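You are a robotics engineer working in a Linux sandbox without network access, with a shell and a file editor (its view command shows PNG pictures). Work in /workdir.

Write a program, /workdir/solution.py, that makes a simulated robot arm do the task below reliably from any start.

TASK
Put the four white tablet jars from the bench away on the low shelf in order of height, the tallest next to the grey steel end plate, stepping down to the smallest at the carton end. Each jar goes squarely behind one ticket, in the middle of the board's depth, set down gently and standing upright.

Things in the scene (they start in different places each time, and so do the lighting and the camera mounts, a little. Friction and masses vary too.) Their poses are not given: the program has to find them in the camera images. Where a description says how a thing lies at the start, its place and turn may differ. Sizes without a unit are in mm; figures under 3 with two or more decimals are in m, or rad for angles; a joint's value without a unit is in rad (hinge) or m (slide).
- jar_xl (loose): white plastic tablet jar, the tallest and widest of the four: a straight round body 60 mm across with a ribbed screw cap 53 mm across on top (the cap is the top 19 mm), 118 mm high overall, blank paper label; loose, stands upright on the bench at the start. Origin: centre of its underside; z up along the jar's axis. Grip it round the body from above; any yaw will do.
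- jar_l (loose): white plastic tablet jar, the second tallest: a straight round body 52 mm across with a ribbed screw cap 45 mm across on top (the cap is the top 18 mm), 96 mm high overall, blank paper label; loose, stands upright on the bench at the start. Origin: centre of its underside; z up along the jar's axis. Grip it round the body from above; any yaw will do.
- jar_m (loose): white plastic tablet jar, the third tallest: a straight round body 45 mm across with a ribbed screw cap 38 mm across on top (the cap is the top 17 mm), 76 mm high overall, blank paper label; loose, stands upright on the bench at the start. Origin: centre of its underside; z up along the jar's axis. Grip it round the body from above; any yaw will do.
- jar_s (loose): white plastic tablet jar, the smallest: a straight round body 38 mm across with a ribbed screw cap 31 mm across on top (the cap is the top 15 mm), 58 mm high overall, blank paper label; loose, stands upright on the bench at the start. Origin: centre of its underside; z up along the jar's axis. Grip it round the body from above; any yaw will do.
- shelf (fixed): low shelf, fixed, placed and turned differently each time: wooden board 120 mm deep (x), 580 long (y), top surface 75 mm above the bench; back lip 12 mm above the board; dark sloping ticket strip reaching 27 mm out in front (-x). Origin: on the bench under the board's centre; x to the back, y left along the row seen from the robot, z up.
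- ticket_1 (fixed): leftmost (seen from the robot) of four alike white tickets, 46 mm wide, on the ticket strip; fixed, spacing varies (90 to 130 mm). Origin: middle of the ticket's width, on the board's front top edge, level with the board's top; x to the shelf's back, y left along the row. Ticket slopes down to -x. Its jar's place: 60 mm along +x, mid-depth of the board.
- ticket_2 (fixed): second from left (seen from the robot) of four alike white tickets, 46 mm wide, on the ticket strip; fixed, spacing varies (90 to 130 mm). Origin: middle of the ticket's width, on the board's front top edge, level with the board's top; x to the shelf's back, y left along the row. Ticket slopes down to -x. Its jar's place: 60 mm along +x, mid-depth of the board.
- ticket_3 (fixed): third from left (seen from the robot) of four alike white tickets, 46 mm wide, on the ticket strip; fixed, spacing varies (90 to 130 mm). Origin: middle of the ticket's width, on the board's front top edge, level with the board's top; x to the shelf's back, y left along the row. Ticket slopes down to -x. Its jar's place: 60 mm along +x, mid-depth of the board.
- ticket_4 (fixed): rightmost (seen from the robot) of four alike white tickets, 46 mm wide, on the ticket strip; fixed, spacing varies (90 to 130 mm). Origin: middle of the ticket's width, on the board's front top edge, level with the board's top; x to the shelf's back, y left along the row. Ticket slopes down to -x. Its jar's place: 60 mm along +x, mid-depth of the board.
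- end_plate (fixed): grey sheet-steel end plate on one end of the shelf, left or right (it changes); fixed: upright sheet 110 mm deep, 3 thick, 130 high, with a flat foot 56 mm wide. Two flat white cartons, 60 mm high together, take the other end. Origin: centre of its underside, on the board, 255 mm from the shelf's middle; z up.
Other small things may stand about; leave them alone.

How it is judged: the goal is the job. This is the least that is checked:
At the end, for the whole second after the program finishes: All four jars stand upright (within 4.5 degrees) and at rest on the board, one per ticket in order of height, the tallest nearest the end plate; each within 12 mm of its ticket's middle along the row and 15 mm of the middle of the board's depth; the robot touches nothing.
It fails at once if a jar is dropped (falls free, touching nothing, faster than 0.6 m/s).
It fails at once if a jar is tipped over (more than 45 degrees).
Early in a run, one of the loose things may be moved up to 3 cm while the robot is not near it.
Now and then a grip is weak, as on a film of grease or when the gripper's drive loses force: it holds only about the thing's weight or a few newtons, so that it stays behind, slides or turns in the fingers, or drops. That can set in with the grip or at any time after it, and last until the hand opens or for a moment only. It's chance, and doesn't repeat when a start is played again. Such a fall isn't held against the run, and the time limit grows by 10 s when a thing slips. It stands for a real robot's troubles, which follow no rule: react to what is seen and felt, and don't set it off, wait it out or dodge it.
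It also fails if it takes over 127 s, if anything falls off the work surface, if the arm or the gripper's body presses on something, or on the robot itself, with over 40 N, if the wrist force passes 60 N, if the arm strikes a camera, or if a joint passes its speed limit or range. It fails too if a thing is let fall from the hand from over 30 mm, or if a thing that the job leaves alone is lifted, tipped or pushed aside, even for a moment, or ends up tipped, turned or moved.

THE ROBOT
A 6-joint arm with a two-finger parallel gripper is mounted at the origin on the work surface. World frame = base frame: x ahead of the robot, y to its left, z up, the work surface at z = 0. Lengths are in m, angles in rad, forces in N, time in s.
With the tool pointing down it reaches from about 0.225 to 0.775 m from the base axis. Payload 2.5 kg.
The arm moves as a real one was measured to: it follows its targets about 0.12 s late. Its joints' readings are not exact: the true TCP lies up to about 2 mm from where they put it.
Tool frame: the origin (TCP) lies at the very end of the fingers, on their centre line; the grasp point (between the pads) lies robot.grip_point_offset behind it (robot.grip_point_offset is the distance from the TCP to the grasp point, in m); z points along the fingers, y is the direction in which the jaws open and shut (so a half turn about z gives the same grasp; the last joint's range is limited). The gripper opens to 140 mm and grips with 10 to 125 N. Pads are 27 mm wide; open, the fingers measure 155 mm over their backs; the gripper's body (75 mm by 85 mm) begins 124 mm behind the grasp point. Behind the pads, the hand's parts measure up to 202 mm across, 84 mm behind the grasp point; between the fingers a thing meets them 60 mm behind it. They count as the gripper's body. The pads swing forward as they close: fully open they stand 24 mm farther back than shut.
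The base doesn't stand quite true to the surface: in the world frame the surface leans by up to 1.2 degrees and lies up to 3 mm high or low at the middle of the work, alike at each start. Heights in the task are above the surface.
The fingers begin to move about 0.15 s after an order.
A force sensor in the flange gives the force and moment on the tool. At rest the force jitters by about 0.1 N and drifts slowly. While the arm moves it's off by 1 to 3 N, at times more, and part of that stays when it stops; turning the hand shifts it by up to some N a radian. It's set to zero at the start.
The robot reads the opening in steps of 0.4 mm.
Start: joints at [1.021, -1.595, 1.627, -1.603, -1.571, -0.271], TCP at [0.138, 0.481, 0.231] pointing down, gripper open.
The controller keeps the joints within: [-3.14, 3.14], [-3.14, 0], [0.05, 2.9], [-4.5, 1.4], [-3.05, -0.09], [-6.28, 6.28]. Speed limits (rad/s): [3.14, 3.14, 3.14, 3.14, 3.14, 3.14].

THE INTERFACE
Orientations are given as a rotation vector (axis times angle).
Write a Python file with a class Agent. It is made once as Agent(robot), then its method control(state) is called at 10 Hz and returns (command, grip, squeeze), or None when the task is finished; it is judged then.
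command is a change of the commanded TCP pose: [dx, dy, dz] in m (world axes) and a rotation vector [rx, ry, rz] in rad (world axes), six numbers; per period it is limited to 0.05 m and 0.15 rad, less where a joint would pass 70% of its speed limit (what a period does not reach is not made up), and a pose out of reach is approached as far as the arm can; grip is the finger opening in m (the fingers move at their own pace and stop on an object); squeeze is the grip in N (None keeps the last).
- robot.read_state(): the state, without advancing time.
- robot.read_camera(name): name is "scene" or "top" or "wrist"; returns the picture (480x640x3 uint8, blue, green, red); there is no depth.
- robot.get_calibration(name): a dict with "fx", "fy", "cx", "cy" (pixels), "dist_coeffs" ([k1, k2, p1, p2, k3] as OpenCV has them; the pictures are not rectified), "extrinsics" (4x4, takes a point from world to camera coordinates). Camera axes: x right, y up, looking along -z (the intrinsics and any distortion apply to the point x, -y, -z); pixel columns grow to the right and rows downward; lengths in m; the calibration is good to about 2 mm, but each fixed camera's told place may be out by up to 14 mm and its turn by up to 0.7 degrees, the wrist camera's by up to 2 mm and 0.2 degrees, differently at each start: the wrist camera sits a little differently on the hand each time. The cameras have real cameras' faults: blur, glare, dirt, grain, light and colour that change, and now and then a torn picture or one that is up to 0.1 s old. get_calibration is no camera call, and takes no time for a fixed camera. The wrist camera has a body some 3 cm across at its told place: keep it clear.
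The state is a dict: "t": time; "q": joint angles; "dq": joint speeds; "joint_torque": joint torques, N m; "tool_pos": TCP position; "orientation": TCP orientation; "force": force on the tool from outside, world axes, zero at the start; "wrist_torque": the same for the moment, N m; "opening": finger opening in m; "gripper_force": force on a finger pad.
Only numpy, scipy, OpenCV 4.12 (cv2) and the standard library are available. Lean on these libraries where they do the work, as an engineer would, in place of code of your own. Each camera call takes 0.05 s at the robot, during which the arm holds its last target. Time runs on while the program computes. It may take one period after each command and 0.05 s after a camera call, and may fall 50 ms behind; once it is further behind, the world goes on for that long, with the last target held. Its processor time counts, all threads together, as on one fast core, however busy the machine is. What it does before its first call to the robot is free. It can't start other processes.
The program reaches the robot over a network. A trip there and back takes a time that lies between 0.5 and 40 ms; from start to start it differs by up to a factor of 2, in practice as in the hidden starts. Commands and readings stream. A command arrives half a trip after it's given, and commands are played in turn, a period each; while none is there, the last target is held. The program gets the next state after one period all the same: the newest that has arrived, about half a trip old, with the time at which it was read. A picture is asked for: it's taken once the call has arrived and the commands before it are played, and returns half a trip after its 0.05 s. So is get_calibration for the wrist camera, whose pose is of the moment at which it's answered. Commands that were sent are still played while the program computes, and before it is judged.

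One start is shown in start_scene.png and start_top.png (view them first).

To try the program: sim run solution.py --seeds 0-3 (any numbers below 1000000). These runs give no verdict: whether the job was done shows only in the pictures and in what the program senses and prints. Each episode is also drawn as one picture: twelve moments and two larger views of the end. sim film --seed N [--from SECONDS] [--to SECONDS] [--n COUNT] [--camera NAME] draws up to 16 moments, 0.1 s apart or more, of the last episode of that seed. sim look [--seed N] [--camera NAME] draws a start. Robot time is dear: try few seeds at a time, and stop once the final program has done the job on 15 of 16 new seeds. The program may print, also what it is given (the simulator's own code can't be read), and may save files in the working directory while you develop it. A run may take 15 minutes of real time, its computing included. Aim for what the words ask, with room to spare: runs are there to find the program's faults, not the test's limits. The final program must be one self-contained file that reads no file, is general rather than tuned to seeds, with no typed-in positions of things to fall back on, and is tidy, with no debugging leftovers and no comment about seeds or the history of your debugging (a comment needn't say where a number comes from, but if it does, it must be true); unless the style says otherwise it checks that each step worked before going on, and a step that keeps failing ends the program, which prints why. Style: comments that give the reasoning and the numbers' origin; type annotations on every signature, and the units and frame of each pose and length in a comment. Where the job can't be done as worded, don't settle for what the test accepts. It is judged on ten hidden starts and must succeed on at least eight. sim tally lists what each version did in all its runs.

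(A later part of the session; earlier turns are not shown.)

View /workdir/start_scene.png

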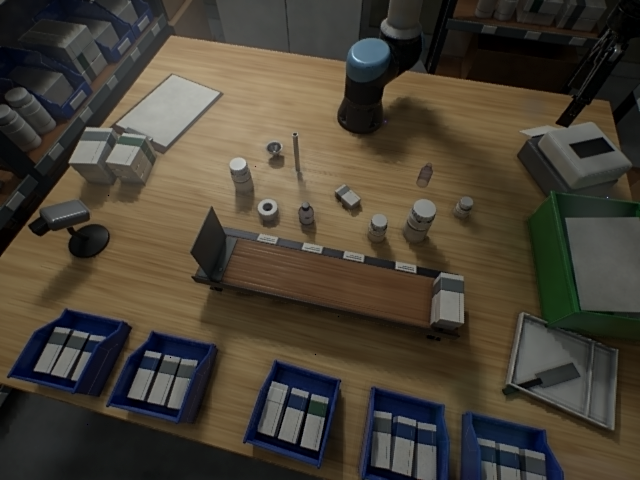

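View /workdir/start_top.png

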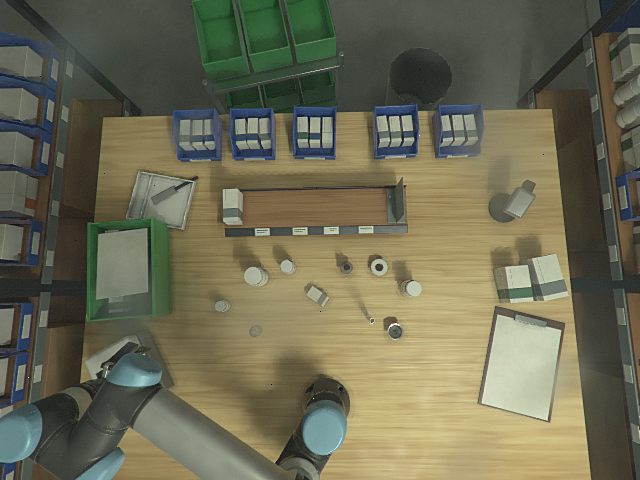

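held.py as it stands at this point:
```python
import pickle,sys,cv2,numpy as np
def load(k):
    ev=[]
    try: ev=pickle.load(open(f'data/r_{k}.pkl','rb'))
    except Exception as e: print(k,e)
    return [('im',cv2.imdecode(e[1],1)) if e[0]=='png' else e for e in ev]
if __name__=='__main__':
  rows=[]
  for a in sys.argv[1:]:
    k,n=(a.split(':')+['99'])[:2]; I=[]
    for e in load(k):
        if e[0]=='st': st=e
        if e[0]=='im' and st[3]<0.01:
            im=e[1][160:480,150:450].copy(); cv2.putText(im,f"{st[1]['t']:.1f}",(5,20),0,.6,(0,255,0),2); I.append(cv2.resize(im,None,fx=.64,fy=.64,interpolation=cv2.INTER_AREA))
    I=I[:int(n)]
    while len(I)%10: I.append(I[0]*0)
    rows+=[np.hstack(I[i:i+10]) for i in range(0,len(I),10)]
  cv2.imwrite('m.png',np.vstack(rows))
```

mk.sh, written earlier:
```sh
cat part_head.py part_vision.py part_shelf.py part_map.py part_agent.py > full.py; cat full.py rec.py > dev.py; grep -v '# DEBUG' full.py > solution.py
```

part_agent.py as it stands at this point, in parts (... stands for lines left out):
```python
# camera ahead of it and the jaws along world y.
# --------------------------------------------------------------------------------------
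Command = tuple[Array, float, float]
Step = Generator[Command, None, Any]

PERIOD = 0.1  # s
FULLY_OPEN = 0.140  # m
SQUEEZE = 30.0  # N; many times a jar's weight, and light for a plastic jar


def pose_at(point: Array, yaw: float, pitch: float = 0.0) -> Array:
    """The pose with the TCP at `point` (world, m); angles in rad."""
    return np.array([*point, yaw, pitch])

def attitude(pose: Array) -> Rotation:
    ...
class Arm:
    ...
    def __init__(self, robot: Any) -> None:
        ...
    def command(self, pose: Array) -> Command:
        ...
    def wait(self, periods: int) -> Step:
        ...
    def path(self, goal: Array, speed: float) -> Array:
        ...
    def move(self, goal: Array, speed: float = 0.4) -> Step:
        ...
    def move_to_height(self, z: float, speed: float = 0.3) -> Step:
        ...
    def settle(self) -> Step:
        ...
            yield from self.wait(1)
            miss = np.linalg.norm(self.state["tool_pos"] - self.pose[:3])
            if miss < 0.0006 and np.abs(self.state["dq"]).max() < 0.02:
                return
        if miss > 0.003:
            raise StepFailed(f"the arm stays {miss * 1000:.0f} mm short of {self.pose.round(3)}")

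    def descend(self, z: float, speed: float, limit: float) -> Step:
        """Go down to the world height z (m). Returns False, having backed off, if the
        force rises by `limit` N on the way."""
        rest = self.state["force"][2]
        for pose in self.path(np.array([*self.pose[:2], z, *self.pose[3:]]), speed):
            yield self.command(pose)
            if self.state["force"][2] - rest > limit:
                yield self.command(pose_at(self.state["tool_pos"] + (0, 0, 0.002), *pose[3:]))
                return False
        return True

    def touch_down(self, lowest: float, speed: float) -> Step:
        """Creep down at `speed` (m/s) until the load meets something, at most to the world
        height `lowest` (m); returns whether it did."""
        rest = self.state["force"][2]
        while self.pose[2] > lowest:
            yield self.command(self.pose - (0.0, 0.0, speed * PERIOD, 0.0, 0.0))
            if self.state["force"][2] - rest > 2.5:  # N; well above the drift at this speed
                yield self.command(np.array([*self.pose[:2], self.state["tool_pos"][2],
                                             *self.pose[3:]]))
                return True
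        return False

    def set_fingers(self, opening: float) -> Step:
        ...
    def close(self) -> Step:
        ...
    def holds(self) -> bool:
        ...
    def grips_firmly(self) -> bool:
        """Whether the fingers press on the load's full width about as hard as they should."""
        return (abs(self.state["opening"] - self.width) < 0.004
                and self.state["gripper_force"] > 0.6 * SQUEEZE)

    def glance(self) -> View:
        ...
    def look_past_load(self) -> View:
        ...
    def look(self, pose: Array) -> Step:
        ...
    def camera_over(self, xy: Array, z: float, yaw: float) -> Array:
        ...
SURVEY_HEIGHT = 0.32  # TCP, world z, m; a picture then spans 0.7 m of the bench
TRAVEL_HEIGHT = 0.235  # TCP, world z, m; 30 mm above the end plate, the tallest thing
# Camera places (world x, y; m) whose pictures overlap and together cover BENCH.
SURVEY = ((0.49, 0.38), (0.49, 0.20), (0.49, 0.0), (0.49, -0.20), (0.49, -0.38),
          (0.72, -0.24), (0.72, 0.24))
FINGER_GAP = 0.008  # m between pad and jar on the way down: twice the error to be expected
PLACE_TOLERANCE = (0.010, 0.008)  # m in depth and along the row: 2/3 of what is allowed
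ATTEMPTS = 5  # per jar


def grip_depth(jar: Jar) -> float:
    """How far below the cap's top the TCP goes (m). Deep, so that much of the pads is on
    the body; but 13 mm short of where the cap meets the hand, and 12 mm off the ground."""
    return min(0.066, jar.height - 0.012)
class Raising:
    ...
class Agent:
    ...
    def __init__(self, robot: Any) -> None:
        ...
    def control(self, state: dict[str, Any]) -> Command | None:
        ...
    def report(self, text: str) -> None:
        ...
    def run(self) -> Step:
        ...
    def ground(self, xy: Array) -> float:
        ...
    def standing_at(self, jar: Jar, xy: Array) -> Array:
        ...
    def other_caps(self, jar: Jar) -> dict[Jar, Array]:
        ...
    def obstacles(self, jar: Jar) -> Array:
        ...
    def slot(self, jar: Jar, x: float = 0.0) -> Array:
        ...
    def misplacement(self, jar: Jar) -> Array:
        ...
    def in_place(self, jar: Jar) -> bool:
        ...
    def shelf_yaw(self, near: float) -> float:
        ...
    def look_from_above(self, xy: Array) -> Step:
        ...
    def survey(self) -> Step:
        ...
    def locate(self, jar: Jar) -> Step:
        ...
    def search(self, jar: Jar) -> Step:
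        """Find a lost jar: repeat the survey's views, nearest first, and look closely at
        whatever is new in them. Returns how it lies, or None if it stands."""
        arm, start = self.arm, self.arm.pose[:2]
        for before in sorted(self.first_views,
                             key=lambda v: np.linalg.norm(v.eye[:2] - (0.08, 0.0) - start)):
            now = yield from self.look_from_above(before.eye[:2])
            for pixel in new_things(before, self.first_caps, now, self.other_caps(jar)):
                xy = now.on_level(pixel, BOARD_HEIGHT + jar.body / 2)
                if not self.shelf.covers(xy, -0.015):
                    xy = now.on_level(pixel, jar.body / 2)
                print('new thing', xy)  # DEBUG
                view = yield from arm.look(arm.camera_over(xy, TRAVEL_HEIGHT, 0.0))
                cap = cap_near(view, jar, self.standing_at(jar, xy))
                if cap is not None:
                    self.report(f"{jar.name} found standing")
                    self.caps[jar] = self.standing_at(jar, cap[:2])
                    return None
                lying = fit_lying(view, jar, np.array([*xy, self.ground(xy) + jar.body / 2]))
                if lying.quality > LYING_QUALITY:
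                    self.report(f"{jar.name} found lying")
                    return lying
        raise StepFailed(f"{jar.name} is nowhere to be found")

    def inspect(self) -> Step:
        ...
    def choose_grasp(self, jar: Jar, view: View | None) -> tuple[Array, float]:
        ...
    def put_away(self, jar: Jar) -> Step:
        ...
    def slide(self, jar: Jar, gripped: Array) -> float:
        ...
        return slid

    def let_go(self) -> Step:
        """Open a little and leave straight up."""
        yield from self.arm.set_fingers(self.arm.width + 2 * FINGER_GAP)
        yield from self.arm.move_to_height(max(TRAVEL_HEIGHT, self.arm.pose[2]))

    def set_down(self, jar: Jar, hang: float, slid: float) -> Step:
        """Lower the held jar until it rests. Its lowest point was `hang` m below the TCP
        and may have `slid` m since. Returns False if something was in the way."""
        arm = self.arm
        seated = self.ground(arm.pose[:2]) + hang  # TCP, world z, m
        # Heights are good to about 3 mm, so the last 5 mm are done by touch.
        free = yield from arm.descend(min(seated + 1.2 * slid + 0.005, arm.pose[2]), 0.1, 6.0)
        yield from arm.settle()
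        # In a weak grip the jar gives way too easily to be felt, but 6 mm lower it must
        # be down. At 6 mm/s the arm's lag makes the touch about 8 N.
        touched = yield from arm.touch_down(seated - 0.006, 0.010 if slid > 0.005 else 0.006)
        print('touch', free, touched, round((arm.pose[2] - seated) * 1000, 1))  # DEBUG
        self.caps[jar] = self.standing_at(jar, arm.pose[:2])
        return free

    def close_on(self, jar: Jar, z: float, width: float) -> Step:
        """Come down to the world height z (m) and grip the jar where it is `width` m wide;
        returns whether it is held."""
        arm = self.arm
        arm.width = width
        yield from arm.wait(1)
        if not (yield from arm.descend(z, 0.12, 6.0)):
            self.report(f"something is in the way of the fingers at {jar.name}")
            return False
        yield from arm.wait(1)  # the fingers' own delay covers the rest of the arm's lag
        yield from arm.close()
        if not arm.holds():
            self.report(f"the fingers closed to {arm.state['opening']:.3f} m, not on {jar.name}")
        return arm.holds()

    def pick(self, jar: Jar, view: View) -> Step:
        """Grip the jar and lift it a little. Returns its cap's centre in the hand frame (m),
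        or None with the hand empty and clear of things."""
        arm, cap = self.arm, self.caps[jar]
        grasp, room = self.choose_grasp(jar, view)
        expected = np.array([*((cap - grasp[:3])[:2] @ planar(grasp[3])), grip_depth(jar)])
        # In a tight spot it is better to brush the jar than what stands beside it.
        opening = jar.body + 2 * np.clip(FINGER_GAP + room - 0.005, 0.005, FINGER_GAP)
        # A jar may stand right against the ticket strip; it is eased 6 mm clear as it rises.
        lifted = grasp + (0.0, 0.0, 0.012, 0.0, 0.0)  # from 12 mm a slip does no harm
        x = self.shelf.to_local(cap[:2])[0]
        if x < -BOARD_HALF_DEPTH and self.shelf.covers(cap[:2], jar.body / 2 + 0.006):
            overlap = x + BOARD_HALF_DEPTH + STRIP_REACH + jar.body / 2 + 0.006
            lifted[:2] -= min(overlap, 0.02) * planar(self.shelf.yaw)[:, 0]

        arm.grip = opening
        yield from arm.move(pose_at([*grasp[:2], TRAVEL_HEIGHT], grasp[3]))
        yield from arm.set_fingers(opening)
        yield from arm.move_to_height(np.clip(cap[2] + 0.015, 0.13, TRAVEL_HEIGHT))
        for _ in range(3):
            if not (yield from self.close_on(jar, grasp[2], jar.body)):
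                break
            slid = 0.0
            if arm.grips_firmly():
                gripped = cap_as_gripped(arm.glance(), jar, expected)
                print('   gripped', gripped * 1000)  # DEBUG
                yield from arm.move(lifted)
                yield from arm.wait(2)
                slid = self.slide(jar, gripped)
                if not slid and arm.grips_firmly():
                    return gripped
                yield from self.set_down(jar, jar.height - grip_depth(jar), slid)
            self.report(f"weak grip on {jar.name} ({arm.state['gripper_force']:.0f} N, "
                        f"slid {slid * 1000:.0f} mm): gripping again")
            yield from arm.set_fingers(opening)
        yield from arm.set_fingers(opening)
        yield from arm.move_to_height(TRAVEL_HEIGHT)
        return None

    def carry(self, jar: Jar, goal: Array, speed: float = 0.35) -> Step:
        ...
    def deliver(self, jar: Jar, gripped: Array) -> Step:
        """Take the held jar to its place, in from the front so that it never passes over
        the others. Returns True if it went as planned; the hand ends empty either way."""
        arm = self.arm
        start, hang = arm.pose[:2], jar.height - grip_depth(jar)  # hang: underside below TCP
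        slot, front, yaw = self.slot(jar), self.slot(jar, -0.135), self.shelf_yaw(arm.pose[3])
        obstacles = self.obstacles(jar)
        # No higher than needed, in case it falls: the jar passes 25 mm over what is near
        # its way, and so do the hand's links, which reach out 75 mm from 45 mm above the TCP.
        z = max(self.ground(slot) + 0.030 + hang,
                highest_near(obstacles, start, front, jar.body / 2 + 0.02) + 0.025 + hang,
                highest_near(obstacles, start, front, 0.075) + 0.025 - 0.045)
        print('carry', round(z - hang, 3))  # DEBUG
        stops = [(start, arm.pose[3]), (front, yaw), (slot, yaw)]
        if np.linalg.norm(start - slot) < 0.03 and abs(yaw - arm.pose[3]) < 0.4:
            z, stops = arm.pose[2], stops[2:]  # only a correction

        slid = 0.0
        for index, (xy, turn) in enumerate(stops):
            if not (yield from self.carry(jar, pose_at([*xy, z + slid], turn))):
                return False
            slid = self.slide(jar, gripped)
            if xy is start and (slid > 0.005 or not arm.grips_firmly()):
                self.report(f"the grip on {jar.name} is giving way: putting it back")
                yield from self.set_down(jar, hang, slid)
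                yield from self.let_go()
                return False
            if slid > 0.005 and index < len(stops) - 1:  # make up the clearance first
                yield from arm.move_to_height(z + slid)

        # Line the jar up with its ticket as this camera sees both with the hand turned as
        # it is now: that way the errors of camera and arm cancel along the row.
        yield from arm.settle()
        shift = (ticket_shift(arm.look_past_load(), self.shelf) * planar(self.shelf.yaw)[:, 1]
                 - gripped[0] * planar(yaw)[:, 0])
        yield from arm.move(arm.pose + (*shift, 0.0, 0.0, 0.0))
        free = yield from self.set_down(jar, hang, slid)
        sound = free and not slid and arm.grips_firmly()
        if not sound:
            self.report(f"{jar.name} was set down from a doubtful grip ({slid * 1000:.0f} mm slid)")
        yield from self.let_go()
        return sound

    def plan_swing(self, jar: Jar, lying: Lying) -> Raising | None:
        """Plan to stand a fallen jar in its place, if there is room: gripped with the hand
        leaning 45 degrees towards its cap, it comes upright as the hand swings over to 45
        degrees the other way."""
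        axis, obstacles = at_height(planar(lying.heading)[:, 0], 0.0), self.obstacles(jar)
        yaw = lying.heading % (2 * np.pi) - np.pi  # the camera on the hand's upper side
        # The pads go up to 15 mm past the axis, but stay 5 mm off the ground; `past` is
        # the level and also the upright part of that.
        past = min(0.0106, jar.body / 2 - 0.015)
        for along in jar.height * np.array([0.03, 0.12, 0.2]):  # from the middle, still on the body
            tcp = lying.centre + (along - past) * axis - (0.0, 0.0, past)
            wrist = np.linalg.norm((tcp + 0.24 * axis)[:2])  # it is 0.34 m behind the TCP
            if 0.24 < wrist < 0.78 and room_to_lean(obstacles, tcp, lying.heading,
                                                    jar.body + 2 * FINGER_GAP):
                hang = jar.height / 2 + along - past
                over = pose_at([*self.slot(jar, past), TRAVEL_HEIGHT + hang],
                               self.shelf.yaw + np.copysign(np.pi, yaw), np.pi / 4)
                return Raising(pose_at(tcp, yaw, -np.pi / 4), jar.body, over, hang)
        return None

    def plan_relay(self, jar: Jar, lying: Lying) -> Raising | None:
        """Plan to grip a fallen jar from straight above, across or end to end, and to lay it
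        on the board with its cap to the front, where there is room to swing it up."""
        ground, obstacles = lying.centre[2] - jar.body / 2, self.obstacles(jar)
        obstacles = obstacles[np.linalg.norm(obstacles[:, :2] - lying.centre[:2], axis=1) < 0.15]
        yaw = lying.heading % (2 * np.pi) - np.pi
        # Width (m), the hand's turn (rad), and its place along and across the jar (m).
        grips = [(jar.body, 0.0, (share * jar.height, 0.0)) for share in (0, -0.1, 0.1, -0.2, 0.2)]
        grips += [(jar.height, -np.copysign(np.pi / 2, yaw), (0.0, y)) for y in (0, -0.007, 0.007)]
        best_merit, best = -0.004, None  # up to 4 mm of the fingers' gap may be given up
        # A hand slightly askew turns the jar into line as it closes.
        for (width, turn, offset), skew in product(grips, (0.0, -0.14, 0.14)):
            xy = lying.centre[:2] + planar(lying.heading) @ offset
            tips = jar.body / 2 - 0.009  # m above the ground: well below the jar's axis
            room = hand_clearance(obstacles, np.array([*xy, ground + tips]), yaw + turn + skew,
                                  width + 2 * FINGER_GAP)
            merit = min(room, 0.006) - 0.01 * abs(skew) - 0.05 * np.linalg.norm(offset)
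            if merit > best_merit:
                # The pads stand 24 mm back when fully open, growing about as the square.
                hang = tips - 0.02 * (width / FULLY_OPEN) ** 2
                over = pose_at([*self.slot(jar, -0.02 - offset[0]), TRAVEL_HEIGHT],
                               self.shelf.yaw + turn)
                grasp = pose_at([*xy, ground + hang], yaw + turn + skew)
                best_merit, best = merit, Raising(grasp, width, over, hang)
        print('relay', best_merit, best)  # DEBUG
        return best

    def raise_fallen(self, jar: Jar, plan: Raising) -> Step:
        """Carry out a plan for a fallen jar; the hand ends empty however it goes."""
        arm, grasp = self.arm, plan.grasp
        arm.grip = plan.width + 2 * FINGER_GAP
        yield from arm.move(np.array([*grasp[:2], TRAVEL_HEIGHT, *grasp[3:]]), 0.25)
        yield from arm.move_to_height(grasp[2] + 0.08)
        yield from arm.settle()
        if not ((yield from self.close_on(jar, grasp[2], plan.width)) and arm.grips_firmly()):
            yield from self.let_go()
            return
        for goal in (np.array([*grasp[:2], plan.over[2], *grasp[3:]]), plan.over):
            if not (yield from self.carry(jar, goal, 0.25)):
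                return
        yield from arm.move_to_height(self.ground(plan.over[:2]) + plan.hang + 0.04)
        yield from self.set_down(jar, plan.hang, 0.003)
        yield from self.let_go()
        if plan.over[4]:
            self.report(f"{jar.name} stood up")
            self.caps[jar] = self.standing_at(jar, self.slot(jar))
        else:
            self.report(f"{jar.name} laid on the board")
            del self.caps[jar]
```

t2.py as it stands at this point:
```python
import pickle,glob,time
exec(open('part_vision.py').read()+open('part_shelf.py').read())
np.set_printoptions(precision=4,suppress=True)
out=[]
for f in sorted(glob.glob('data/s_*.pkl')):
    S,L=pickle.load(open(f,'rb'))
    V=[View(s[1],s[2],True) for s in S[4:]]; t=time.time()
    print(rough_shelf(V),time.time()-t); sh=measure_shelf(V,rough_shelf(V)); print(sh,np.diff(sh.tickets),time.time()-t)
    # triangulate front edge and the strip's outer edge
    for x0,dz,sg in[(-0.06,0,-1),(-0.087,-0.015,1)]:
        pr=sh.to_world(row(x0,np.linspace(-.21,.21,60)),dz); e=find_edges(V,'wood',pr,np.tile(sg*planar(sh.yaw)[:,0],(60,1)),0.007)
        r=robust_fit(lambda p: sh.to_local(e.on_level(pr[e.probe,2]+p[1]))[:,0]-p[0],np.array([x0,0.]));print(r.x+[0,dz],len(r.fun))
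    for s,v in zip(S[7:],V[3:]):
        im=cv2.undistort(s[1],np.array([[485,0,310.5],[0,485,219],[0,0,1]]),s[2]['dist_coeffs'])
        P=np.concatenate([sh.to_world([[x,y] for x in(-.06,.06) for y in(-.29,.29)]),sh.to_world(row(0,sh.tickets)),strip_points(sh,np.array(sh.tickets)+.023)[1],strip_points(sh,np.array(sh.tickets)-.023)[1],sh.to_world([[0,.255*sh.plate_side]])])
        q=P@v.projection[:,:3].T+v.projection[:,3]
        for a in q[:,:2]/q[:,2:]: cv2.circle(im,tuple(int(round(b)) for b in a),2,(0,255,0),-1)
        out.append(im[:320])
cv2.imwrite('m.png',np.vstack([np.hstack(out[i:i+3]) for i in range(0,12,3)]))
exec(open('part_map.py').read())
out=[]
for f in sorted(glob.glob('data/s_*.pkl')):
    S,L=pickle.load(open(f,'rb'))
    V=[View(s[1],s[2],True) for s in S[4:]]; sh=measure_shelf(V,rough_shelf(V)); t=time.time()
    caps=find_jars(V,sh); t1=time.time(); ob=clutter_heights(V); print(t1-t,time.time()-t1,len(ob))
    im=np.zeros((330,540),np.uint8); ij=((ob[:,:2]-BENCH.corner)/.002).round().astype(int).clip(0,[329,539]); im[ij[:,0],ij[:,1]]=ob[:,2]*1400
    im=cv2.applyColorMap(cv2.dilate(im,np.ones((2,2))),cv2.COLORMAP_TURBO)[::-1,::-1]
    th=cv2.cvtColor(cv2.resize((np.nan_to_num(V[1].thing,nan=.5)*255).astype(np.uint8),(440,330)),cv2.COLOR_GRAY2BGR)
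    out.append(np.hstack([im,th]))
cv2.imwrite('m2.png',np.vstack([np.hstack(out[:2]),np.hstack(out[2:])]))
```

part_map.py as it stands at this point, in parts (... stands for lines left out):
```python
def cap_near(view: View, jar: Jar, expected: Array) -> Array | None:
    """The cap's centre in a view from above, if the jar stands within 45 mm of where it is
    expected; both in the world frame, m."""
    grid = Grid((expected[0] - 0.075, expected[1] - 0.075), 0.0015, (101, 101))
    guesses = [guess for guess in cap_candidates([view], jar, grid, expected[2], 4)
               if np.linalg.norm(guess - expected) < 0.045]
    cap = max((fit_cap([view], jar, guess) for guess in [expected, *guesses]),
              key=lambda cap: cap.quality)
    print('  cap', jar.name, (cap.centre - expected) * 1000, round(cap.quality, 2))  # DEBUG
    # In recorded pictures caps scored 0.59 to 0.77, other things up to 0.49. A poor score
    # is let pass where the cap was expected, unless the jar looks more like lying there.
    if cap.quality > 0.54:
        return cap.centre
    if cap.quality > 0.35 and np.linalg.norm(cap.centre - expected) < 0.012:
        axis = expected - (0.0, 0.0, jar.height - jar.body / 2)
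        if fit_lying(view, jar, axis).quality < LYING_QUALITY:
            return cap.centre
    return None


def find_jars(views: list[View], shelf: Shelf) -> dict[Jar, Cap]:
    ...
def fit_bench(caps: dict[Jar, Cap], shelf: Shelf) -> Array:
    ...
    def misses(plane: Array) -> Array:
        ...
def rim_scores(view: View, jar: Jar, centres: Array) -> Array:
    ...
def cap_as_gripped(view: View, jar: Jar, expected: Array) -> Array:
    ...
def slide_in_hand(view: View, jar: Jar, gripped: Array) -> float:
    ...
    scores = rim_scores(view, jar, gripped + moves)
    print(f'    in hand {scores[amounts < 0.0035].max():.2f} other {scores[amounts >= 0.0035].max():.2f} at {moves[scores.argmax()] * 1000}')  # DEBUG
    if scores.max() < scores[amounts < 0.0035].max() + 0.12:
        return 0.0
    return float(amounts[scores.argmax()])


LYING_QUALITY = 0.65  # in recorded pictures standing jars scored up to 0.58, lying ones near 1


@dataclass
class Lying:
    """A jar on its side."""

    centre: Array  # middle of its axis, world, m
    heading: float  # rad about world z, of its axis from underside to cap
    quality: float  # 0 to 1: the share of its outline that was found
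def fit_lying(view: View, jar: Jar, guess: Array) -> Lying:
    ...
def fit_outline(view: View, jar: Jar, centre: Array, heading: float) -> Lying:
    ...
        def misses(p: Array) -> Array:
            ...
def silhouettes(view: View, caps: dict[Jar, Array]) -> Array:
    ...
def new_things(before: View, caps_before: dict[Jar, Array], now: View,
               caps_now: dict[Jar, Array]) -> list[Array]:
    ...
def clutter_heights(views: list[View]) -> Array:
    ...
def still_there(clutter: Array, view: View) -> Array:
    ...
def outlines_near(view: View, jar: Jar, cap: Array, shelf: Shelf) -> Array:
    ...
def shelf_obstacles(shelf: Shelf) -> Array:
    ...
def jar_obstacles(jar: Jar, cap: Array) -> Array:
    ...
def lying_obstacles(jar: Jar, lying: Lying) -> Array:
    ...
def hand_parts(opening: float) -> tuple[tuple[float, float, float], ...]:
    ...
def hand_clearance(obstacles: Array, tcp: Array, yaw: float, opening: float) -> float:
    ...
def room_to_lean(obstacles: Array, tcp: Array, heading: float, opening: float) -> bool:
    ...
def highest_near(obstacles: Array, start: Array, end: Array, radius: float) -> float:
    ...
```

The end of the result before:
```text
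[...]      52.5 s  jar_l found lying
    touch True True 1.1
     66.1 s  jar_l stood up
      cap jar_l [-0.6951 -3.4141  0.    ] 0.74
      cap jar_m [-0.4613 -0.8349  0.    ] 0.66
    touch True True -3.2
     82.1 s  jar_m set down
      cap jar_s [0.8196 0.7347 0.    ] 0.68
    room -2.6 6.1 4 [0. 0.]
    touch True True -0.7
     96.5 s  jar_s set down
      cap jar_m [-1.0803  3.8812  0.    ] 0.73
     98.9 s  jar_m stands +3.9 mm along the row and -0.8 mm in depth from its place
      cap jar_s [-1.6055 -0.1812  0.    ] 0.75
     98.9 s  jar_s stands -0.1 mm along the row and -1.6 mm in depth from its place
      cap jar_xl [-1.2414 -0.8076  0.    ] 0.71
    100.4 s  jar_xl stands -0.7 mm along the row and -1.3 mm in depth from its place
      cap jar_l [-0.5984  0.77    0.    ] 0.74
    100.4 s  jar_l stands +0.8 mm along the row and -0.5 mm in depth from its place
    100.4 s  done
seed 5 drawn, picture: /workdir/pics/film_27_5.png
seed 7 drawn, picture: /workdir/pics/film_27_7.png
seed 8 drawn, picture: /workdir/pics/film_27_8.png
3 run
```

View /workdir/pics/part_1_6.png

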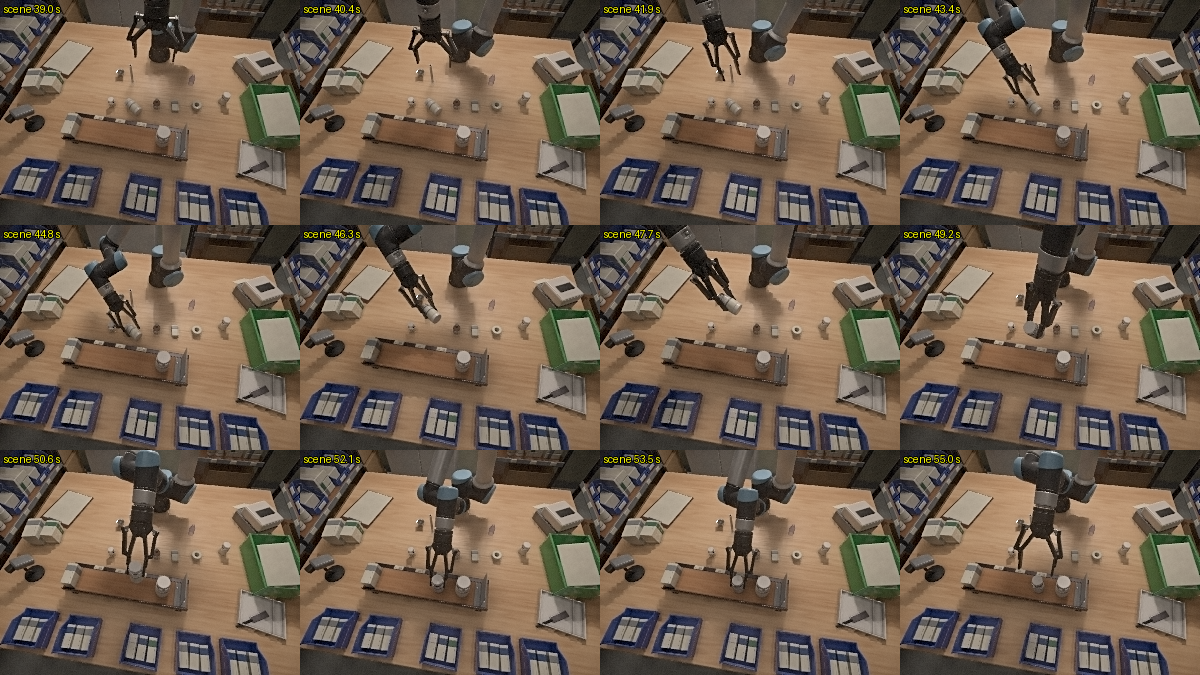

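```bash
cd /workdir; cat > tr.py <<'E'
import sys,numpy as np
from held import load
np.set_printoptions(precision=1,suppress=True)
for e in load(sys.argv[1]):
    if e[0]=='st':
        s=e[1]; on=float(sys.argv[2])<s['t']<float(sys.argv[3])
        if on: print(f"{s['t']:.2f} p {s['tool_pos']*1000} cmdz {e[2][2]*1000:.1f} op {s['opening']*1000:.1f}/{e[3]*1000:.0f} gf {s['gripper_force']:.1f}",s['force'])
    elif e[0]=='im' and on: print('  pic')
E
python3 tr.py 43994 45.8 49; python3 tr.py 100900 73.5 77;  python3 - <<'E'
import sys; sys.path.insert(0,'/workdir')
from held import *
I=[]
for e in load(43994):
    if e[0]=='st': st=e
    if e[0]=='im' and st[3]<0.1 and st[1]['t']>44: I.append(e[1][100:,130:470])
cv2.imwrite('m.png',np.hstack(I))
E
sim film --seed 7 --from 72 --to 77 --n 8
```

View /workdir/m.png

```text
45.84 p [368.6 253.5  36.4] cmdz 24.8 op 61.2/61 gf 0.0 [ 2.5 -0.   1.1]
45.94 p [368.5 253.5  27.7] cmdz 18.3 op 61.2/61 gf 0.0 [ 1.4 -0.1  0.4]
46.04 p [368.5 253.5  20.6] cmdz 14.1 op 61.2/61 gf 0.0 [ 1.2 -0.8 -0.3]
46.14 p [368.5 253.5  15.8] cmdz 12.6 op 61.2/61 gf 0.0 [ 1.9 -0.5  0.3]
46.24 p [368.4 253.5  13.4] cmdz 12.6 op 61.2/61 gf 0.0 [ 2.  -0.4  0.5]
46.34 p [368.5 253.5  12.7] cmdz 12.6 op 61.2/20 gf 0.0 [ 1.8 -0.7  0.6]
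46.44 p [368.5 253.5  12.6] cmdz 12.6 op 55.2/20 gf 0.0 [ 2.  -0.9  0.5]
46.54 p [368.7 253.6  12.8] cmdz 12.6 op 44.0/20 gf 29.4 [ 1.6 -1.   3.9]
46.64 p [368.7 253.6  12.8] cmdz 12.6 op 44.0/20 gf 29.4 [ 1.6 -1.3  3.7]
46.74 p [368.7 253.6  12.8] cmdz 12.6 op 44.0/20 gf 29.4 [ 1.5 -1.1  3.8]
  pic
46.91 p [368.6 253.5  13. ] cmdz 15.7 op 44.0/20 gf 29.6 [ 2.1 -0.8 -1.5]
47.01 p [368.3 253.5  15.1] cmdz 21.5 op 44.0/20 gf 29.6 [ 1.6 -0.9 -1.5]
47.11 p [368.5 253.5  19.6] cmdz 24.6 op 44.0/20 gf 29.6 [ 1.7 -0.4 -0.2]
47.21 p [368.6 253.5  23.2] cmdz 24.6 op 44.0/20 gf 29.8 [ 1.4 -0.1 -1.2]
47.31 p [368.6 253.5  24.3] cmdz 24.6 op 44.8/20 gf 6.4 [ 1.8 -0.  -0.5]
  pic
47.48 p [368.6 253.5  24.2] cmdz 21.1 op 43.6/20 gf 35.2 [ 1.9  0.3 -0.3]
47.58 p [368.6 253.5  21.9] cmdz 17.6 op 43.6/20 gf 35.2 [ 2.1  0.1 -0.4]
47.68 p [369.4 253.9  19.9] cmdz 17.6 op 43.6/20 gf 38.3 [-4.4 -2.8 35.8]
47.78 p [370.2 254.2  19.8] cmdz 17.6 op 43.6/20 gf 38.9 [-5.  -3.6 42.4]
47.88 p [370.4 254.2  19.8] cmdz 17.6 op 43.6/20 gf 38.9 [-5.4 -3.9 42.9]
47.98 p [370.4 254.2  19.8] cmdz 17.6 op 43.6/20 gf 39.0 [-5.8 -3.4 43.2]
48.08 p [370.4 254.2  19.8] cmdz 17.6 op 43.6/20 gf 39.0 [-5.9 -3.4 43.3]
48.18 p [370.4 254.2  19.8] cmdz 17.6 op 43.6/20 gf 39.0 [-5.9 -3.8 43.4]
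48.28 p [370.4 254.2  19.8] cmdz 17.6 op 43.6/20 gf 39.0 [-5.8 -3.4 43.2]
48.38 p [370.4 254.2  19.8] cmdz 17.6 op 43.6/20 gf 39.0 [-5.8 -3.7 43.3]
48.48 p [370.4 254.2  19.8] cmdz 17.6 op 43.6/20 gf 39.0 [-5.9 -3.7 43.3]
48.58 p [370.4 254.2  19.8] cmdz 17.6 op 43.6/20 gf 39.0 [-5.7 -3.6 43.5]
48.68 p [370.4 254.2  19.8] cmdz 17.6 op 43.6/20 gf 39.0 [-5.8 -3.6 43.3]
48.78 p [370.4 254.2  19.8] cmdz 17.6 op 43.6/20 gf 39.0 [-6.2 -3.5 43.3]
73.53 p [637.1 131.  177. ] cmdz 177.0 op 76.1/76 gf 0.0 [-2.1 -2.   0.5]
73.63 p [637.1 131.  176.9] cmdz 174.8 op 76.1/76 gf 0.0 [-2.4 -2.2  0.8]
73.73 p [637.2 131.  175.4] cmdz 168.7 op 76.1/76 gf 0.0 [-2.2 -1.9  0.9]
73.83 p [637.2 131.  170.6] cmdz 159.8 op 76.1/76 gf 0.0 [-1.9 -1.6  0.9]
73.93 p [637.2 131.  163. ] cmdz 148.9 op 76.1/76 gf 0.0 [-2.2 -3.2  1.4]
74.03 p [637.3 131.  153. ] cmdz 137.0 op 76.1/76 gf 0.0 [-1.3 -2.   1. ]
74.13 p [637.3 131.  141.6] cmdz 125.2 op 76.1/76 gf 0.0 [-1.1 -2.4  1. ]
74.23 p [637.2 131.  129.9] cmdz 114.3 op 76.1/76 gf 0.0 [-2.1 -2.8  0.1]
74.33 p [637.2 131.  118.7] cmdz 105.4 op 76.1/76 gf 0.0 [-2.  -2.6  0.8]
74.43 p [637.1 131.  109.1] cmdz 99.3 op 76.1/76 gf 0.0 [-1.4 -3.9 -0.4]
74.53 p [637.1 131.  102. ] cmdz 97.0 op 76.1/76 gf 0.0 [-1.7 -2.3 -0.1]
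74.63 p [637.  131.   98.4] cmdz 97.0 op 76.1/76 gf 0.0 [-2.1 -2.7  0.5]
74.73 p [637.1 131.   97.2] cmdz 97.0 op 76.1/35 gf 0.0 [-2.2 -2.3  0.5]
74.83 p [637.1 131.   97. ] cmdz 97.0 op 72.0/35 gf 0.0 [-1.6 -2.4  0.6]
74.93 p [637.2 131.   97.2] cmdz 97.0 op 58.6/35 gf 32.2 [-2.  -2.3  1.9]
75.03 p [637.2 131.   97.2] cmdz 97.0 op 58.6/35 gf 32.2 [-2.  -2.4  1.7]
75.13 p [637.2 131.   97.2] cmdz 97.0 op 58.6/35 gf 32.0 [-1.8 -2.3  1.6]
75.23 p [637.1 131.   97.2] cmdz 100.4 op 59.3/35 gf 10.7 [-1.7 -2.7 -0.8]
75.33 p [636.9 131.   99.4] cmdz 109.8 op 59.3/35 gf 9.8 [-1.5 -2.6 -0.7]
75.43 p [637.  131.  106.6] cmdz 124.1 op 59.3/35 gf 7.3 [-1.7 -1.9 -1.5]
75.53 p [637.2 131.  119.1] cmdz 142.3 op 56.7/35 gf 7.4 [-1.7 -2.4  2.1]
75.63 p [638.1 131.  137.2] cmdz 163.2 op 36.2/35 gf 0.0 [-2.1 -2.3  0.8]
75.73 p [637.5 131.  154.5] cmdz 169.9 op 35.1/35 gf 0.0 [-1.8 -2.3  2.2]
75.83 p [637.3 131.  167. ] cmdz 187.7 op 35.1/35 gf 0.0 [-2.2 -2.8 -0.2]
75.93 p [637.2 131.  181.6] cmdz 212.8 op 35.1/35 gf 0.0 [-2.3 -3.1 -2.1]
76.03 p [637.5 131.  203.5] cmdz 241.6 op 35.1/35 gf 0.0 [-2.3 -3.7 -1.1]
76.13 p [637.7 131.  230.4] cmdz 270.4 op 35.1/35 gf 0.0 [-2.4 -2.7  0.3]
76.23 p [637.8 131.  258.8] cmdz 295.5 op 35.1/35 gf 0.0 [-1.6 -2.9  0.5]
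76.33 p [637.8 131.  285. ] cmdz 313.3 op 35.1/35 gf 0.0 [-2.8 -3.2  1.7]
76.43 p [637.6 131.  305.2] cmdz 320.0 op 35.1/35 gf 0.0 [-2.5 -3.2  1.5]
picture: /workdir/pics/part_2_7.png
```

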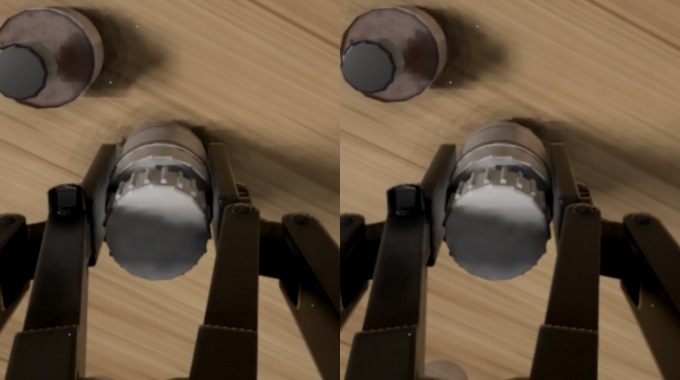

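```bash
cd /workdir; python3 - <<'E'
s=open('part_agent.py').read()
s=s.replace('''SQUEEZE = 30.0  # N; many times a jar's weight, and light for a plastic jar''','''# N. Many times a jar's weight (about 1 N at most), yet light enough that a jar which meets
# the board early slides in the pads before the wrist's force limit is near.
SQUEEZE = 16.0''')
s=s.replace('> 0.6 * SQUEEZE','> 0.75 * SQUEEZE')
a=s.index("    def descend("); b=s.index("    def touch_down(")
s=s[:a]+'''    def descend(self, z: float, speed: float) -> Step:
        """Go down to the world height z (m) at up to `speed` m/s, and come to rest. Returns
        False, having stopped, if the hand meets something or the grip changes on the way."""
        rest, pads = self.state["force"][2], self.state["gripper_force"]
        goal = np.array([*self.pose[:2], z, *self.pose[3:]])
        for pose in [*self.path(goal, speed), goal, goal]:  # two periods for the arm's lag
            yield self.command(pose)
            # Moving alone throws the sensor off by up to 3 N; a steady grip varies by 1 N.
            if self.state["force"][2] - rest > 5.0 or abs(self.state["gripper_force"] - pads) > 2.0:
                goal[2] = self.state["tool_pos"][2] + 0.002
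                yield self.command(goal)
                yield from self.wait(3)
                return False
        return True

'''+s[b:]
s=s.replace('''        if not (yield from arm.descend(z, 0.12, 6.0)):''','''        if not (yield from arm.descend(z, 0.12)):''').replace('''        yield from arm.wait(1)  # the fingers' own delay covers the rest of the arm's lag
''','')
s=s.replace('''        arm.width = width
        yield from arm.wait(1)
''','''        arm.width = width
        yield from arm.wait(2)  # the force reading is steadier once the arm has slowed down
''')
a=s.index("    def set_down("); b=s.index("    def close_on(")
s=s[:a]+'''    def set_down(self, jar: Jar, hang: float, gripped: Array | None) -> Step:
        """Lower the held jar until it rests; its lowest point was `hang` m below the TCP.
        `gripped` is where its cap was (hand frame, m), if it can be watched. Returns
        whether the grip held throughout."""
        arm = self.arm
        seated = self.ground(arm.pose[:2]) + hang  # TCP, world z, m
        margin, sound = 0.005, True  # m done by touch: heights are good to about 3 mm
        for _ in range(3):
            slid = 0.0 if gripped is None else self.slide(jar, gripped)
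            if slid or not arm.grips_firmly():
                margin, sound = 0.009, False  # a slide of under 4 mm doesn't show
            if (yield from arm.descend(min(seated + 1.2 * slid + margin, arm.pose[2]), 0.1)):
                break
            margin, sound = 0.009, False
            if gripped is None or not arm.holds():
                break
        # In a weak grip the jar gives way too easily to be felt, but 6 mm lower it must
        # be down. At 6 mm/s the arm's lag makes the touch about 8 N.
        touched = yield from arm.touch_down(seated - 0.006, 0.006 if sound else 0.009)
        print('touch', sound, round(slid * 1000), touched, round((arm.pose[2] - seated) * 1000, 1), arm.state['gripper_force'])  # DEBUG
        self.caps[jar] = self.standing_at(jar, arm.pose[:2])
        return sound and touched and arm.holds() and arm.pose[2] < seated + margin - 0.001

'''+s[b:]
s=s.replace("yield from self.set_down(jar, jar.height - grip_depth(jar), slid)","yield from self.set_down(jar, jar.height - grip_depth(jar), gripped)")
s=s.replace('''                yield from self.set_down(jar, hang, slid)
''','''                yield from self.set_down(jar, hang, gripped)
''')
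a=s.index("        slid = 0.0\n        for index, (xy, turn)"); b=s.index("        # Line the jar up")
s=s[:a]+'''        for xy, turn in stops:
            if not (yield from self.carry(jar, pose_at([*xy, z], turn))):
                return False
            slid = 0.0 if xy is slot else self.slide(jar, gripped)
            if xy is start and (slid or not arm.grips_firmly()):
                self.report(f"the grip on {jar.name} is giving way: putting it back")
                yield from self.set_down(jar, hang, gripped)
                yield from self.let_go()
                return False
            if slid > 0.01:  # this far along the board is the nearest free place; clear its edge
                z += slid - 0.01
                yield from arm.move_to_height(z)

'''+s[b:]
s=s.replace('''        free = yield from self.set_down(jar, hang, slid)
        sound = free and not slid and arm.grips_firmly()
        if not sound:
            self.report(f"{jar.name} was set down from a doubtful grip ({slid * 1000:.0f} mm slid)")''','''        sound = yield from self.set_down(jar, hang, gripped)
        if not sound:
            self.report(f"{jar.name} was set down from a doubtful grip: checking it")''')
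# raising
s=s.replace('''    def plan_swing(''','''    def room_on_board(self, jar: Jar, x: float) -> Array:
        """World x, y (m) at shelf depth x (m), as near to the jar's place as leaves room
        for a hand that leans to the front; the end plate may be too near for that."""
        obstacles, along = self.obstacles(jar), planar(self.shelf.yaw)[:, 1]
        for shift in sorted(np.arange(-0.15, 0.151, 0.005), key=abs):
            xy = self.slot(jar) + shift * along
            tcp = np.array([*xy, self.ground(xy) + 0.016])
            if self.shelf.covers(xy, -0.05) and room_to_lean(
                    obstacles, tcp, self.shelf.yaw + np.pi, jar.body + 2 * FINGER_GAP + 0.006):
                return xy + x * planar(self.shelf.yaw)[:, 0]
        raise StepFailed(f"there is no room on the board to stand {jar.name} up")

    def plan_swing(''')
s=s.replace("*self.slot(jar, past), TRAVEL","*self.room_on_board(jar, past), TRAVEL").replace('''                over = pose_at([*self.slot(jar, -0.02 - offset[0]), TRAVEL_HEIGHT],
                               self.shelf.yaw + turn)''','''                over = pose_at([*(spot - offset[0] * planar(self.shelf.yaw)[:, 0]), TRAVEL_HEIGHT],
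                               self.shelf.yaw + turn)''').replace('''        best_merit, best = -0.004''','''        spot = self.room_on_board(jar, -0.02)  # leaves room for a finger before the lip
        best_merit, best = -0.004''')
s=s.replace("Plan to stand a fallen jar in its place, if","Plan to stand a fallen jar on the board, if")
s=s.replace('''        if not ((yield from self.close_on(jar, grasp[2], plan.width)) and arm.grips_firmly()):
            yield from self.let_go()
            return
''','''        held = (yield from self.close_on(jar, grasp[2], plan.width)) and arm.grips_firmly()
        if held:
            yield from arm.move_to_height(grasp[2] + 0.008)  # a slip from here does no harm
            yield from arm.wait(2)
        if not (held and arm.grips_firmly()):
            self.report(f"no firm grip on the fallen {jar.name}")
            yield from arm.touch_down(grasp[2] if held else arm.pose[2], 0.009)
            yield from self.let_go()
            return
''').replace("self.set_down(jar, plan.hang, 0.003)","self.set_down(jar, plan.hang, None)").replace('''            self.caps[jar] = self.standing_at(jar, self.slot(jar))
''','').replace('''        yield from arm.move_to_height(self.ground(plan.over[:2]) + plan.hang + 0.04)
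''','''        yield from arm.move_to_height(self.ground(plan.over[:2]) + plan.hang + 0.05)
        yield from arm.wait(2)
''')
s=s.replace("ATTEMPTS = 5","ATTEMPTS = 6")
s=s.replace("if lying.quality > LYING_QUALITY:","if lying.quality > 0.58:  # over the strip, the cap's outline doesn't show")
open('part_agent.py','w').write(s)
s=open('part_map.py').read()
s=s.replace("LYING_QUALITY = 0.65  # in recorded pictures standing jars scored up to 0.58, lying ones near 1\n\n\n","")
s=s.replace(".quality < LYING_QUALITY:",".quality < 0.65:  # standing jars scored up to 0.58")
open('part_map.py','w').write(s)
E
sh mk.sh; cat dev.py drop.py > devdrop.py;  sim run devdrop.py --seeds 5,7,10,11 | grep -v 'in hand\|^    jar_\|^    end\|torn\|room [0-9i]\|gripped \[\|shifts\|carry'
```

```text
seed 5: ran (106.94 s, 1.11 s of it while the program computed)
  peaks (forces smoothed over 0.04 s; joint_speed as a share of its limit): {'wrist_N': 9.91, 'joint_speed': 0.59}
  printed:
    key 43994
    [0.6029 0.004 ] -0.03798601723630168 0.07548296823936455 0.003014961233754764 [ 0.1619  0.045  -0.0617 -0.159 ] bench [ 0.0033  0.0069 -0.0023]
     13.8 s  found the jars and the shelf, its end plate on the left
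      cap jar_xl [-0.0322  0.4955  0.    ] 0.7
    touch True 0 True -1.6 16.746915578842163
     28.3 s  jar_xl set down
      cap jar_l [0.0762 0.2517 0.    ] 0.73
    touch True 0 True -0.7 16.69804483652115
     41.9 s  jar_l set down
      cap jar_m [-0.0205  0.8164  0.    ] 0.7
     50.5 s  jar_m slipped out of the fingers
    new thing [ 0.4673 -0.1631]
      cap jar_m [-6.7674 19.1942  0.    ] 0.38
    lying [Lying(centre=array([ 0.4673, -0.1627,  0.0206]), heading=np.float64(1.9165526833587228), quality=np.float64(0.6944444444444444)), Lying(centre=array([ 0.4677, -0.163 ,  0.0206]), heading=np.float64(-1.1517542987708538), quality=np.float64(1.0))]
     54.9 s  jar_m found lying
    relay -0.0022861895275947796 Raising(grasp=array([ 0.4677, -0.163 ,  0.0057,  0.279 ,  0.    ]), width=0.076, over=array([ 0.5805, -0.0568,  0.235 , -1.6088,  0.    ]), hang=0.007606122448979592)
    touch True 0 True -0.6 16.586708977119997
     67.1 s  jar_m laid on the board
    new thing [ 0.5857 -0.0552]
      cap jar_m [17.1151  3.3795  0.    ] 0.44
    lying [Lying(centre=array([ 0.5834, -0.0574,  0.0968]), heading=np.float64(0.01580933807777922), quality=np.float64(0.6111111111111112)), Lying(centre=array([ 0.5805, -0.055 ,  0.0968]), heading=np.float64(-3.039196302571874), quality=np.float64(0.8888888888888888))]
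     70.5 s  jar_m found lying
    touch True 0 True 0.4 19.59837555885315
     84.3 s  jar_m stood up
      cap jar_m [-7.4433  0.4916  0.    ] 0.79
      cap jar_s [-0.0654  0.5047  0.    ] 0.75
    touch True 0 True -0.5 17.649572789669037
    101.6 s  jar_s set down
      cap jar_m [0.3366 0.6889 0.    ] 0.77
    103.9 s  jar_m stands +0.7 mm along the row and +0.3 mm in depth from its place
      cap jar_s [ 0.6363 -0.3674  0.    ] 0.76
    103.9 s  jar_s stands -0.3 mm along the row and +0.6 mm in depth from its place
      cap jar_xl [0.2205 0.2877 0.    ] 0.74
    105.4 s  jar_xl stands +0.3 mm along the row and +0.2 mm in depth from its place
      cap jar_l [0.6145 0.146  0.    ] 0.74
    105.4 s  jar_l stands +0.2 mm along the row and +0.6 mm in depth from its place
    105.4 s  done
seed 7: ran (110.77 s, 0.95 s of it while the program computed)
  peaks (forces smoothed over 0.04 s; joint_speed as a share of its limit): {'wrist_N': 8.86, 'joint_speed': 0.59}
  printed:
    key 100900
    [ 0.6536 -0.0441] -0.04890101310387051 0.07721340306843191 0.006296917977782588 [ 0.1744  0.0626 -0.058  -0.1639] bench [ 0.0051  0.0058 -0.0015]
     14.2 s  found the jars and the shelf, its end plate on the left
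      cap jar_xl [ 0.2376 -0.0203  0.    ] 0.72
     23.9 s  jar_xl slipped out of the fingers
    new thing [0.5114 0.1606]
      cap jar_xl [-16.9879 -30.7152   0.    ] 0.41
    lying [Lying(centre=array([0.5035, 0.152 , 0.0321]), heading=np.float64(1.1951451319760975), quality=np.float64(0.9444444444444444)), Lying(centre=array([0.5037, 0.1512, 0.0321]), heading=np.float64(-1.893979691004734), quality=np.float64(0.6666666666666666))]
     28.2 s  jar_xl found lying
    relay 0.00541 Raising(grasp=array([ 0.5078,  0.163 ,  0.0194, -1.9464,  0.    ]), width=0.06, over=array([ 0.6301,  0.1266,  0.235 , -0.0489,  0.    ]), hang=0.017326530612244897)
    touch True 0 True -0.7 16.78295999765396
     42.1 s  jar_xl laid on the board
    new thing [0.6603 0.1253]
      cap jar_xl [10.0816  4.6179  0.    ] 0.32
    lying [Lying(centre=array([0.6425, 0.128 , 0.1076]), heading=np.float64(3.1148895377511105), quality=np.float64(0.7777777777777778)), Lying(centre=array([0.6433, 0.1273, 0.1076]), heading=np.float64(-0.07288947003075305), quality=np.float64(0.5555555555555556))]
     44.5 s  jar_xl found lying
    touch True 0 True -0.6 20.01170039176941
     58.6 s  jar_xl stood up
      cap jar_xl [-4.5874  1.0736  0.    ] 0.73
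      cap jar_l [0.0426 0.9678 0.    ] 0.72
    touch True 0 True -1.6 16.75452947616577
     75.6 s  jar_l set down
      cap jar_m [ 0.3052 -3.0658  0.    ] 0.72
    touch True 0 True -1.1 17.671791315078735
     88.5 s  jar_m set down
      cap jar_s [-20.7497  12.8911   0.    ] 0.72
      cap jar_s [0.0842 0.2794 0.    ] 0.74
    room -0.3 6.7 39 [0. 0.]
    touch True 0 True -1.4 16.72591656446457
    105.4 s  jar_s set down
      cap jar_m [-1.3786  3.4271  0.    ] 0.75
    107.7 s  jar_m stands +3.4 mm along the row and -1.5 mm in depth from its place
      cap jar_s [-0.2177  3.517   0.    ] 0.73
    107.7 s  jar_s stands +3.5 mm along the row and -0.4 mm in depth from its place
      cap jar_xl [ 0.8433 -3.5381  0.    ] 0.73
    109.2 s  jar_xl stands -3.5 mm along the row and +1.0 mm in depth from its place
      cap jar_l [-0.8092  0.2011  0.    ] 0.74
    109.2 s  jar_l stands +0.2 mm along the row and -0.8 mm in depth from its place
    109.2 s  done
seed 10: ran (110.92 s, 1.25 s of it while the program computed)
  peaks (forces smoothed over 0.04 s; joint_speed as a share of its limit): {'wrist_N': 8.43, 'joint_speed': 0.57}
  printed:
    key 299454
    [ 0.6501 -0.0639] -0.06304371116883804 0.07495493444376812 0.0006800306605134051 [-0.1568 -0.0562  0.0559  0.1602] bench [ 0.0017  0.0083 -0.0017]
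     14.3 s  found the jars and the shelf, its end plate on the right
      cap jar_xl [-0.7105 -0.5043  0.    ] 0.72
    touch True 0 True -0.2 16.83297872543335
     27.1 s  jar_xl set down
      cap jar_l [0.4657 1.2148 0.    ] 0.7
    touch True 0 True -0.3 16.528972685337067
     42.9 s  jar_l set down
      cap jar_m [3.3185 2.3344 0.    ] 0.71
    touch False 0 False -6.3 10.87961956858635
     50.9 s  weak grip on jar_m (11 N, slid 0 mm): gripping again
     54.6 s  jar_m slipped out of the fingers
    new thing [ 0.4436 -0.0287]
      cap jar_m [20.9982  1.139   0.    ] 0.42
    lying [Lying(centre=array([ 0.4438, -0.028 ,  0.0213]), heading=np.float64(0.058999634742409164), quality=np.float64(0.7222222222222222)), Lying(centre=array([ 0.4433, -0.0278,  0.0213]), heading=np.float64(-3.171632169756947), quality=np.float64(1.0))]
     59.3 s  jar_m found lying
    relay 0.006 Raising(grasp=array([ 0.4433, -0.0278,  0.0064,  1.5408,  0.    ]), width=0.076, over=array([ 0.6337, -0.0068,  0.235 ,  1.5078,  0.    ]), hang=0.007606122448979592)
    touch True 0 True -0.7 17.301495373249054
     71.8 s  jar_m laid on the board
    new thing [ 0.6384 -0.0082]
      cap jar_m [11.1453  1.0248  0.    ] 0.42
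    lying [Lying(centre=array([ 0.631 , -0.0068,  0.0968]), heading=np.float64(3.0715314303590695), quality=np.float64(0.8888888888888888)), Lying(centre=array([ 0.6305, -0.0064,  0.0968]), heading=np.float64(-0.1536297800795144), quality=np.float64(0.6388888888888888))]
    lying [Lying(centre=array([ 0.631 , -0.0068,  0.0968]), heading=np.float64(3.0715314303590695), quality=np.float64(0.8888888888888888)), Lying(centre=array([ 0.6305, -0.0064,  0.0968]), heading=np.float64(-0.1536297800795144), quality=np.float64(0.6388888888888888))]
     75.2 s  jar_m found lying
    touch False 0 True 6.6 21.549908816814423
     88.9 s  jar_m stood up
      cap jar_m [-3.7816  4.0809  0.    ] 0.76
      cap jar_s [1.6253 0.919  0.    ] 0.72
    touch True 0 True -0.4 17.45009422302246
    105.7 s  jar_s set down
      cap jar_m [2.0717 2.7157 0.    ] 0.73
    107.8 s  jar_m stands +2.8 mm along the row and +1.9 mm in depth from its place
      cap jar_s [-2.087   0.4105  0.    ] 0.76
    107.8 s  jar_s stands +0.3 mm along the row and -2.1 mm in depth from its place
      cap jar_xl [-2.053  -0.1498  0.    ] 0.73
    109.3 s  jar_xl stands -0.3 mm along the row and -2.0 mm in depth from its place
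      cap jar_l [-2.313   1.1114  0.    ] 0.75
    109.3 s  jar_l stands +1.0 mm along the row and -2.4 mm in depth from its place
    109.3 s  done
seed 11: ran (101.86 s, 1.07 s of it while the program computed)
  peaks (forces smoothed over 0.04 s; joint_speed as a share of its limit): {'wrist_N': 7.09, 'joint_speed': 0.58}
  printed:
    key 75610
    [0.6469 0.0041] -0.08908823324191119 0.07630845948519648 0.0046464084255989305 [-0.1715 -0.0539  0.0649  0.1749] bench [ 0.006   0.0076 -0.0034]
     13.9 s  found the jars and the shelf, its end plate on the right
      cap jar_xl [-0.1469 -0.0914  0.    ] 0.66
    touch True 0 True -1.3 17.20728188753128
     27.2 s  jar_xl set down
      cap jar_l [-0.6198 -1.9134  0.    ] 0.71
    touch True 0 True -1.4 17.189514935016632
     39.3 s  jar_l set down
      cap jar_m [ 3.8034 -2.2335  0.    ] 0.67
     47.4 s  jar_m slipped out of the fingers
    new thing [0.4455 0.0339]
      cap jar_m [-13.361    2.0108   0.    ] 0.37
    lying [Lying(centre=array([0.4504, 0.0378, 0.0221]), heading=np.float64(0.14564058295890384), quality=np.float64(0.6666666666666666)), Lying(centre=array([0.4502, 0.0381, 0.0221]), heading=np.float64(-3.0821831959371755), quality=np.float64(1.0))]
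     52.0 s  jar_m found lying
    relay 0.006 Raising(grasp=array([0.4502, 0.0381, 0.011 , 0.0594, 0.    ]), width=0.045, over=array([ 0.6327,  0.0705,  0.235 , -0.0891,  0.    ]), hang=0.011433673469387756)
    touch True 0 False -6.4 16.419191658496857
     63.6 s  jar_m laid on the board
    new thing [0.6387 0.0675]
      cap jar_m [11.6353  0.2046  0.    ] 0.46
    lying [Lying(centre=array([0.6319, 0.0705, 0.0985]), heading=np.float64(3.057746343298784), quality=np.float64(0.8888888888888888)), Lying(centre=array([0.6321, 0.0708, 0.0985]), heading=np.float64(-0.17138025956966504), quality=np.float64(0.5833333333333334))]
    lying [Lying(centre=array([0.6319, 0.0705, 0.0985]), heading=np.float64(3.057746343298784), quality=np.float64(0.8888888888888888)), Lying(centre=array([0.6321, 0.0708, 0.0985]), heading=np.float64(-0.17138025956966504), quality=np.float64(0.5833333333333334))]
     65.6 s  jar_m found lying
    touch True 0 True 2.1 19.520137310028076
     79.4 s  jar_m stood up
      cap jar_m [-8.731   2.5728  0.    ] 0.79
      cap jar_s [0.4139 3.5025 0.    ] 0.61
    touch True 0 True -2.4 17.14138090610504
     96.5 s  jar_s set down
      cap jar_m [-1.4276 -0.6337  0.    ] 0.74
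     98.9 s  jar_m stands -0.8 mm along the row and -1.4 mm in depth from its place
      cap jar_s [-2.8987 -0.8404  0.    ] 0.75
     98.9 s  jar_s stands -1.1 mm along the row and -2.8 mm in depth from its place
      cap jar_xl [-2.3598 -0.0146  0.    ] 0.73
    100.3 s  jar_xl stands -0.2 mm along the row and -2.3 mm in depth from its place
      cap jar_l [-2.7681  0.3455  0.    ] 0.76
    100.3 s  jar_l stands +0.1 mm along the row and -2.8 mm in depth from its place
    100.3 s  done
seed 5 drawn, picture: /workdir/pics/film_31_5.png
seed 7 drawn, picture: /workdir/pics/film_31_7.png
seed 10 drawn, picture: /workdir/pics/film_31_10.png
seed 11 drawn, picture: /workdir/pics/film_31_11.png
4 run
```

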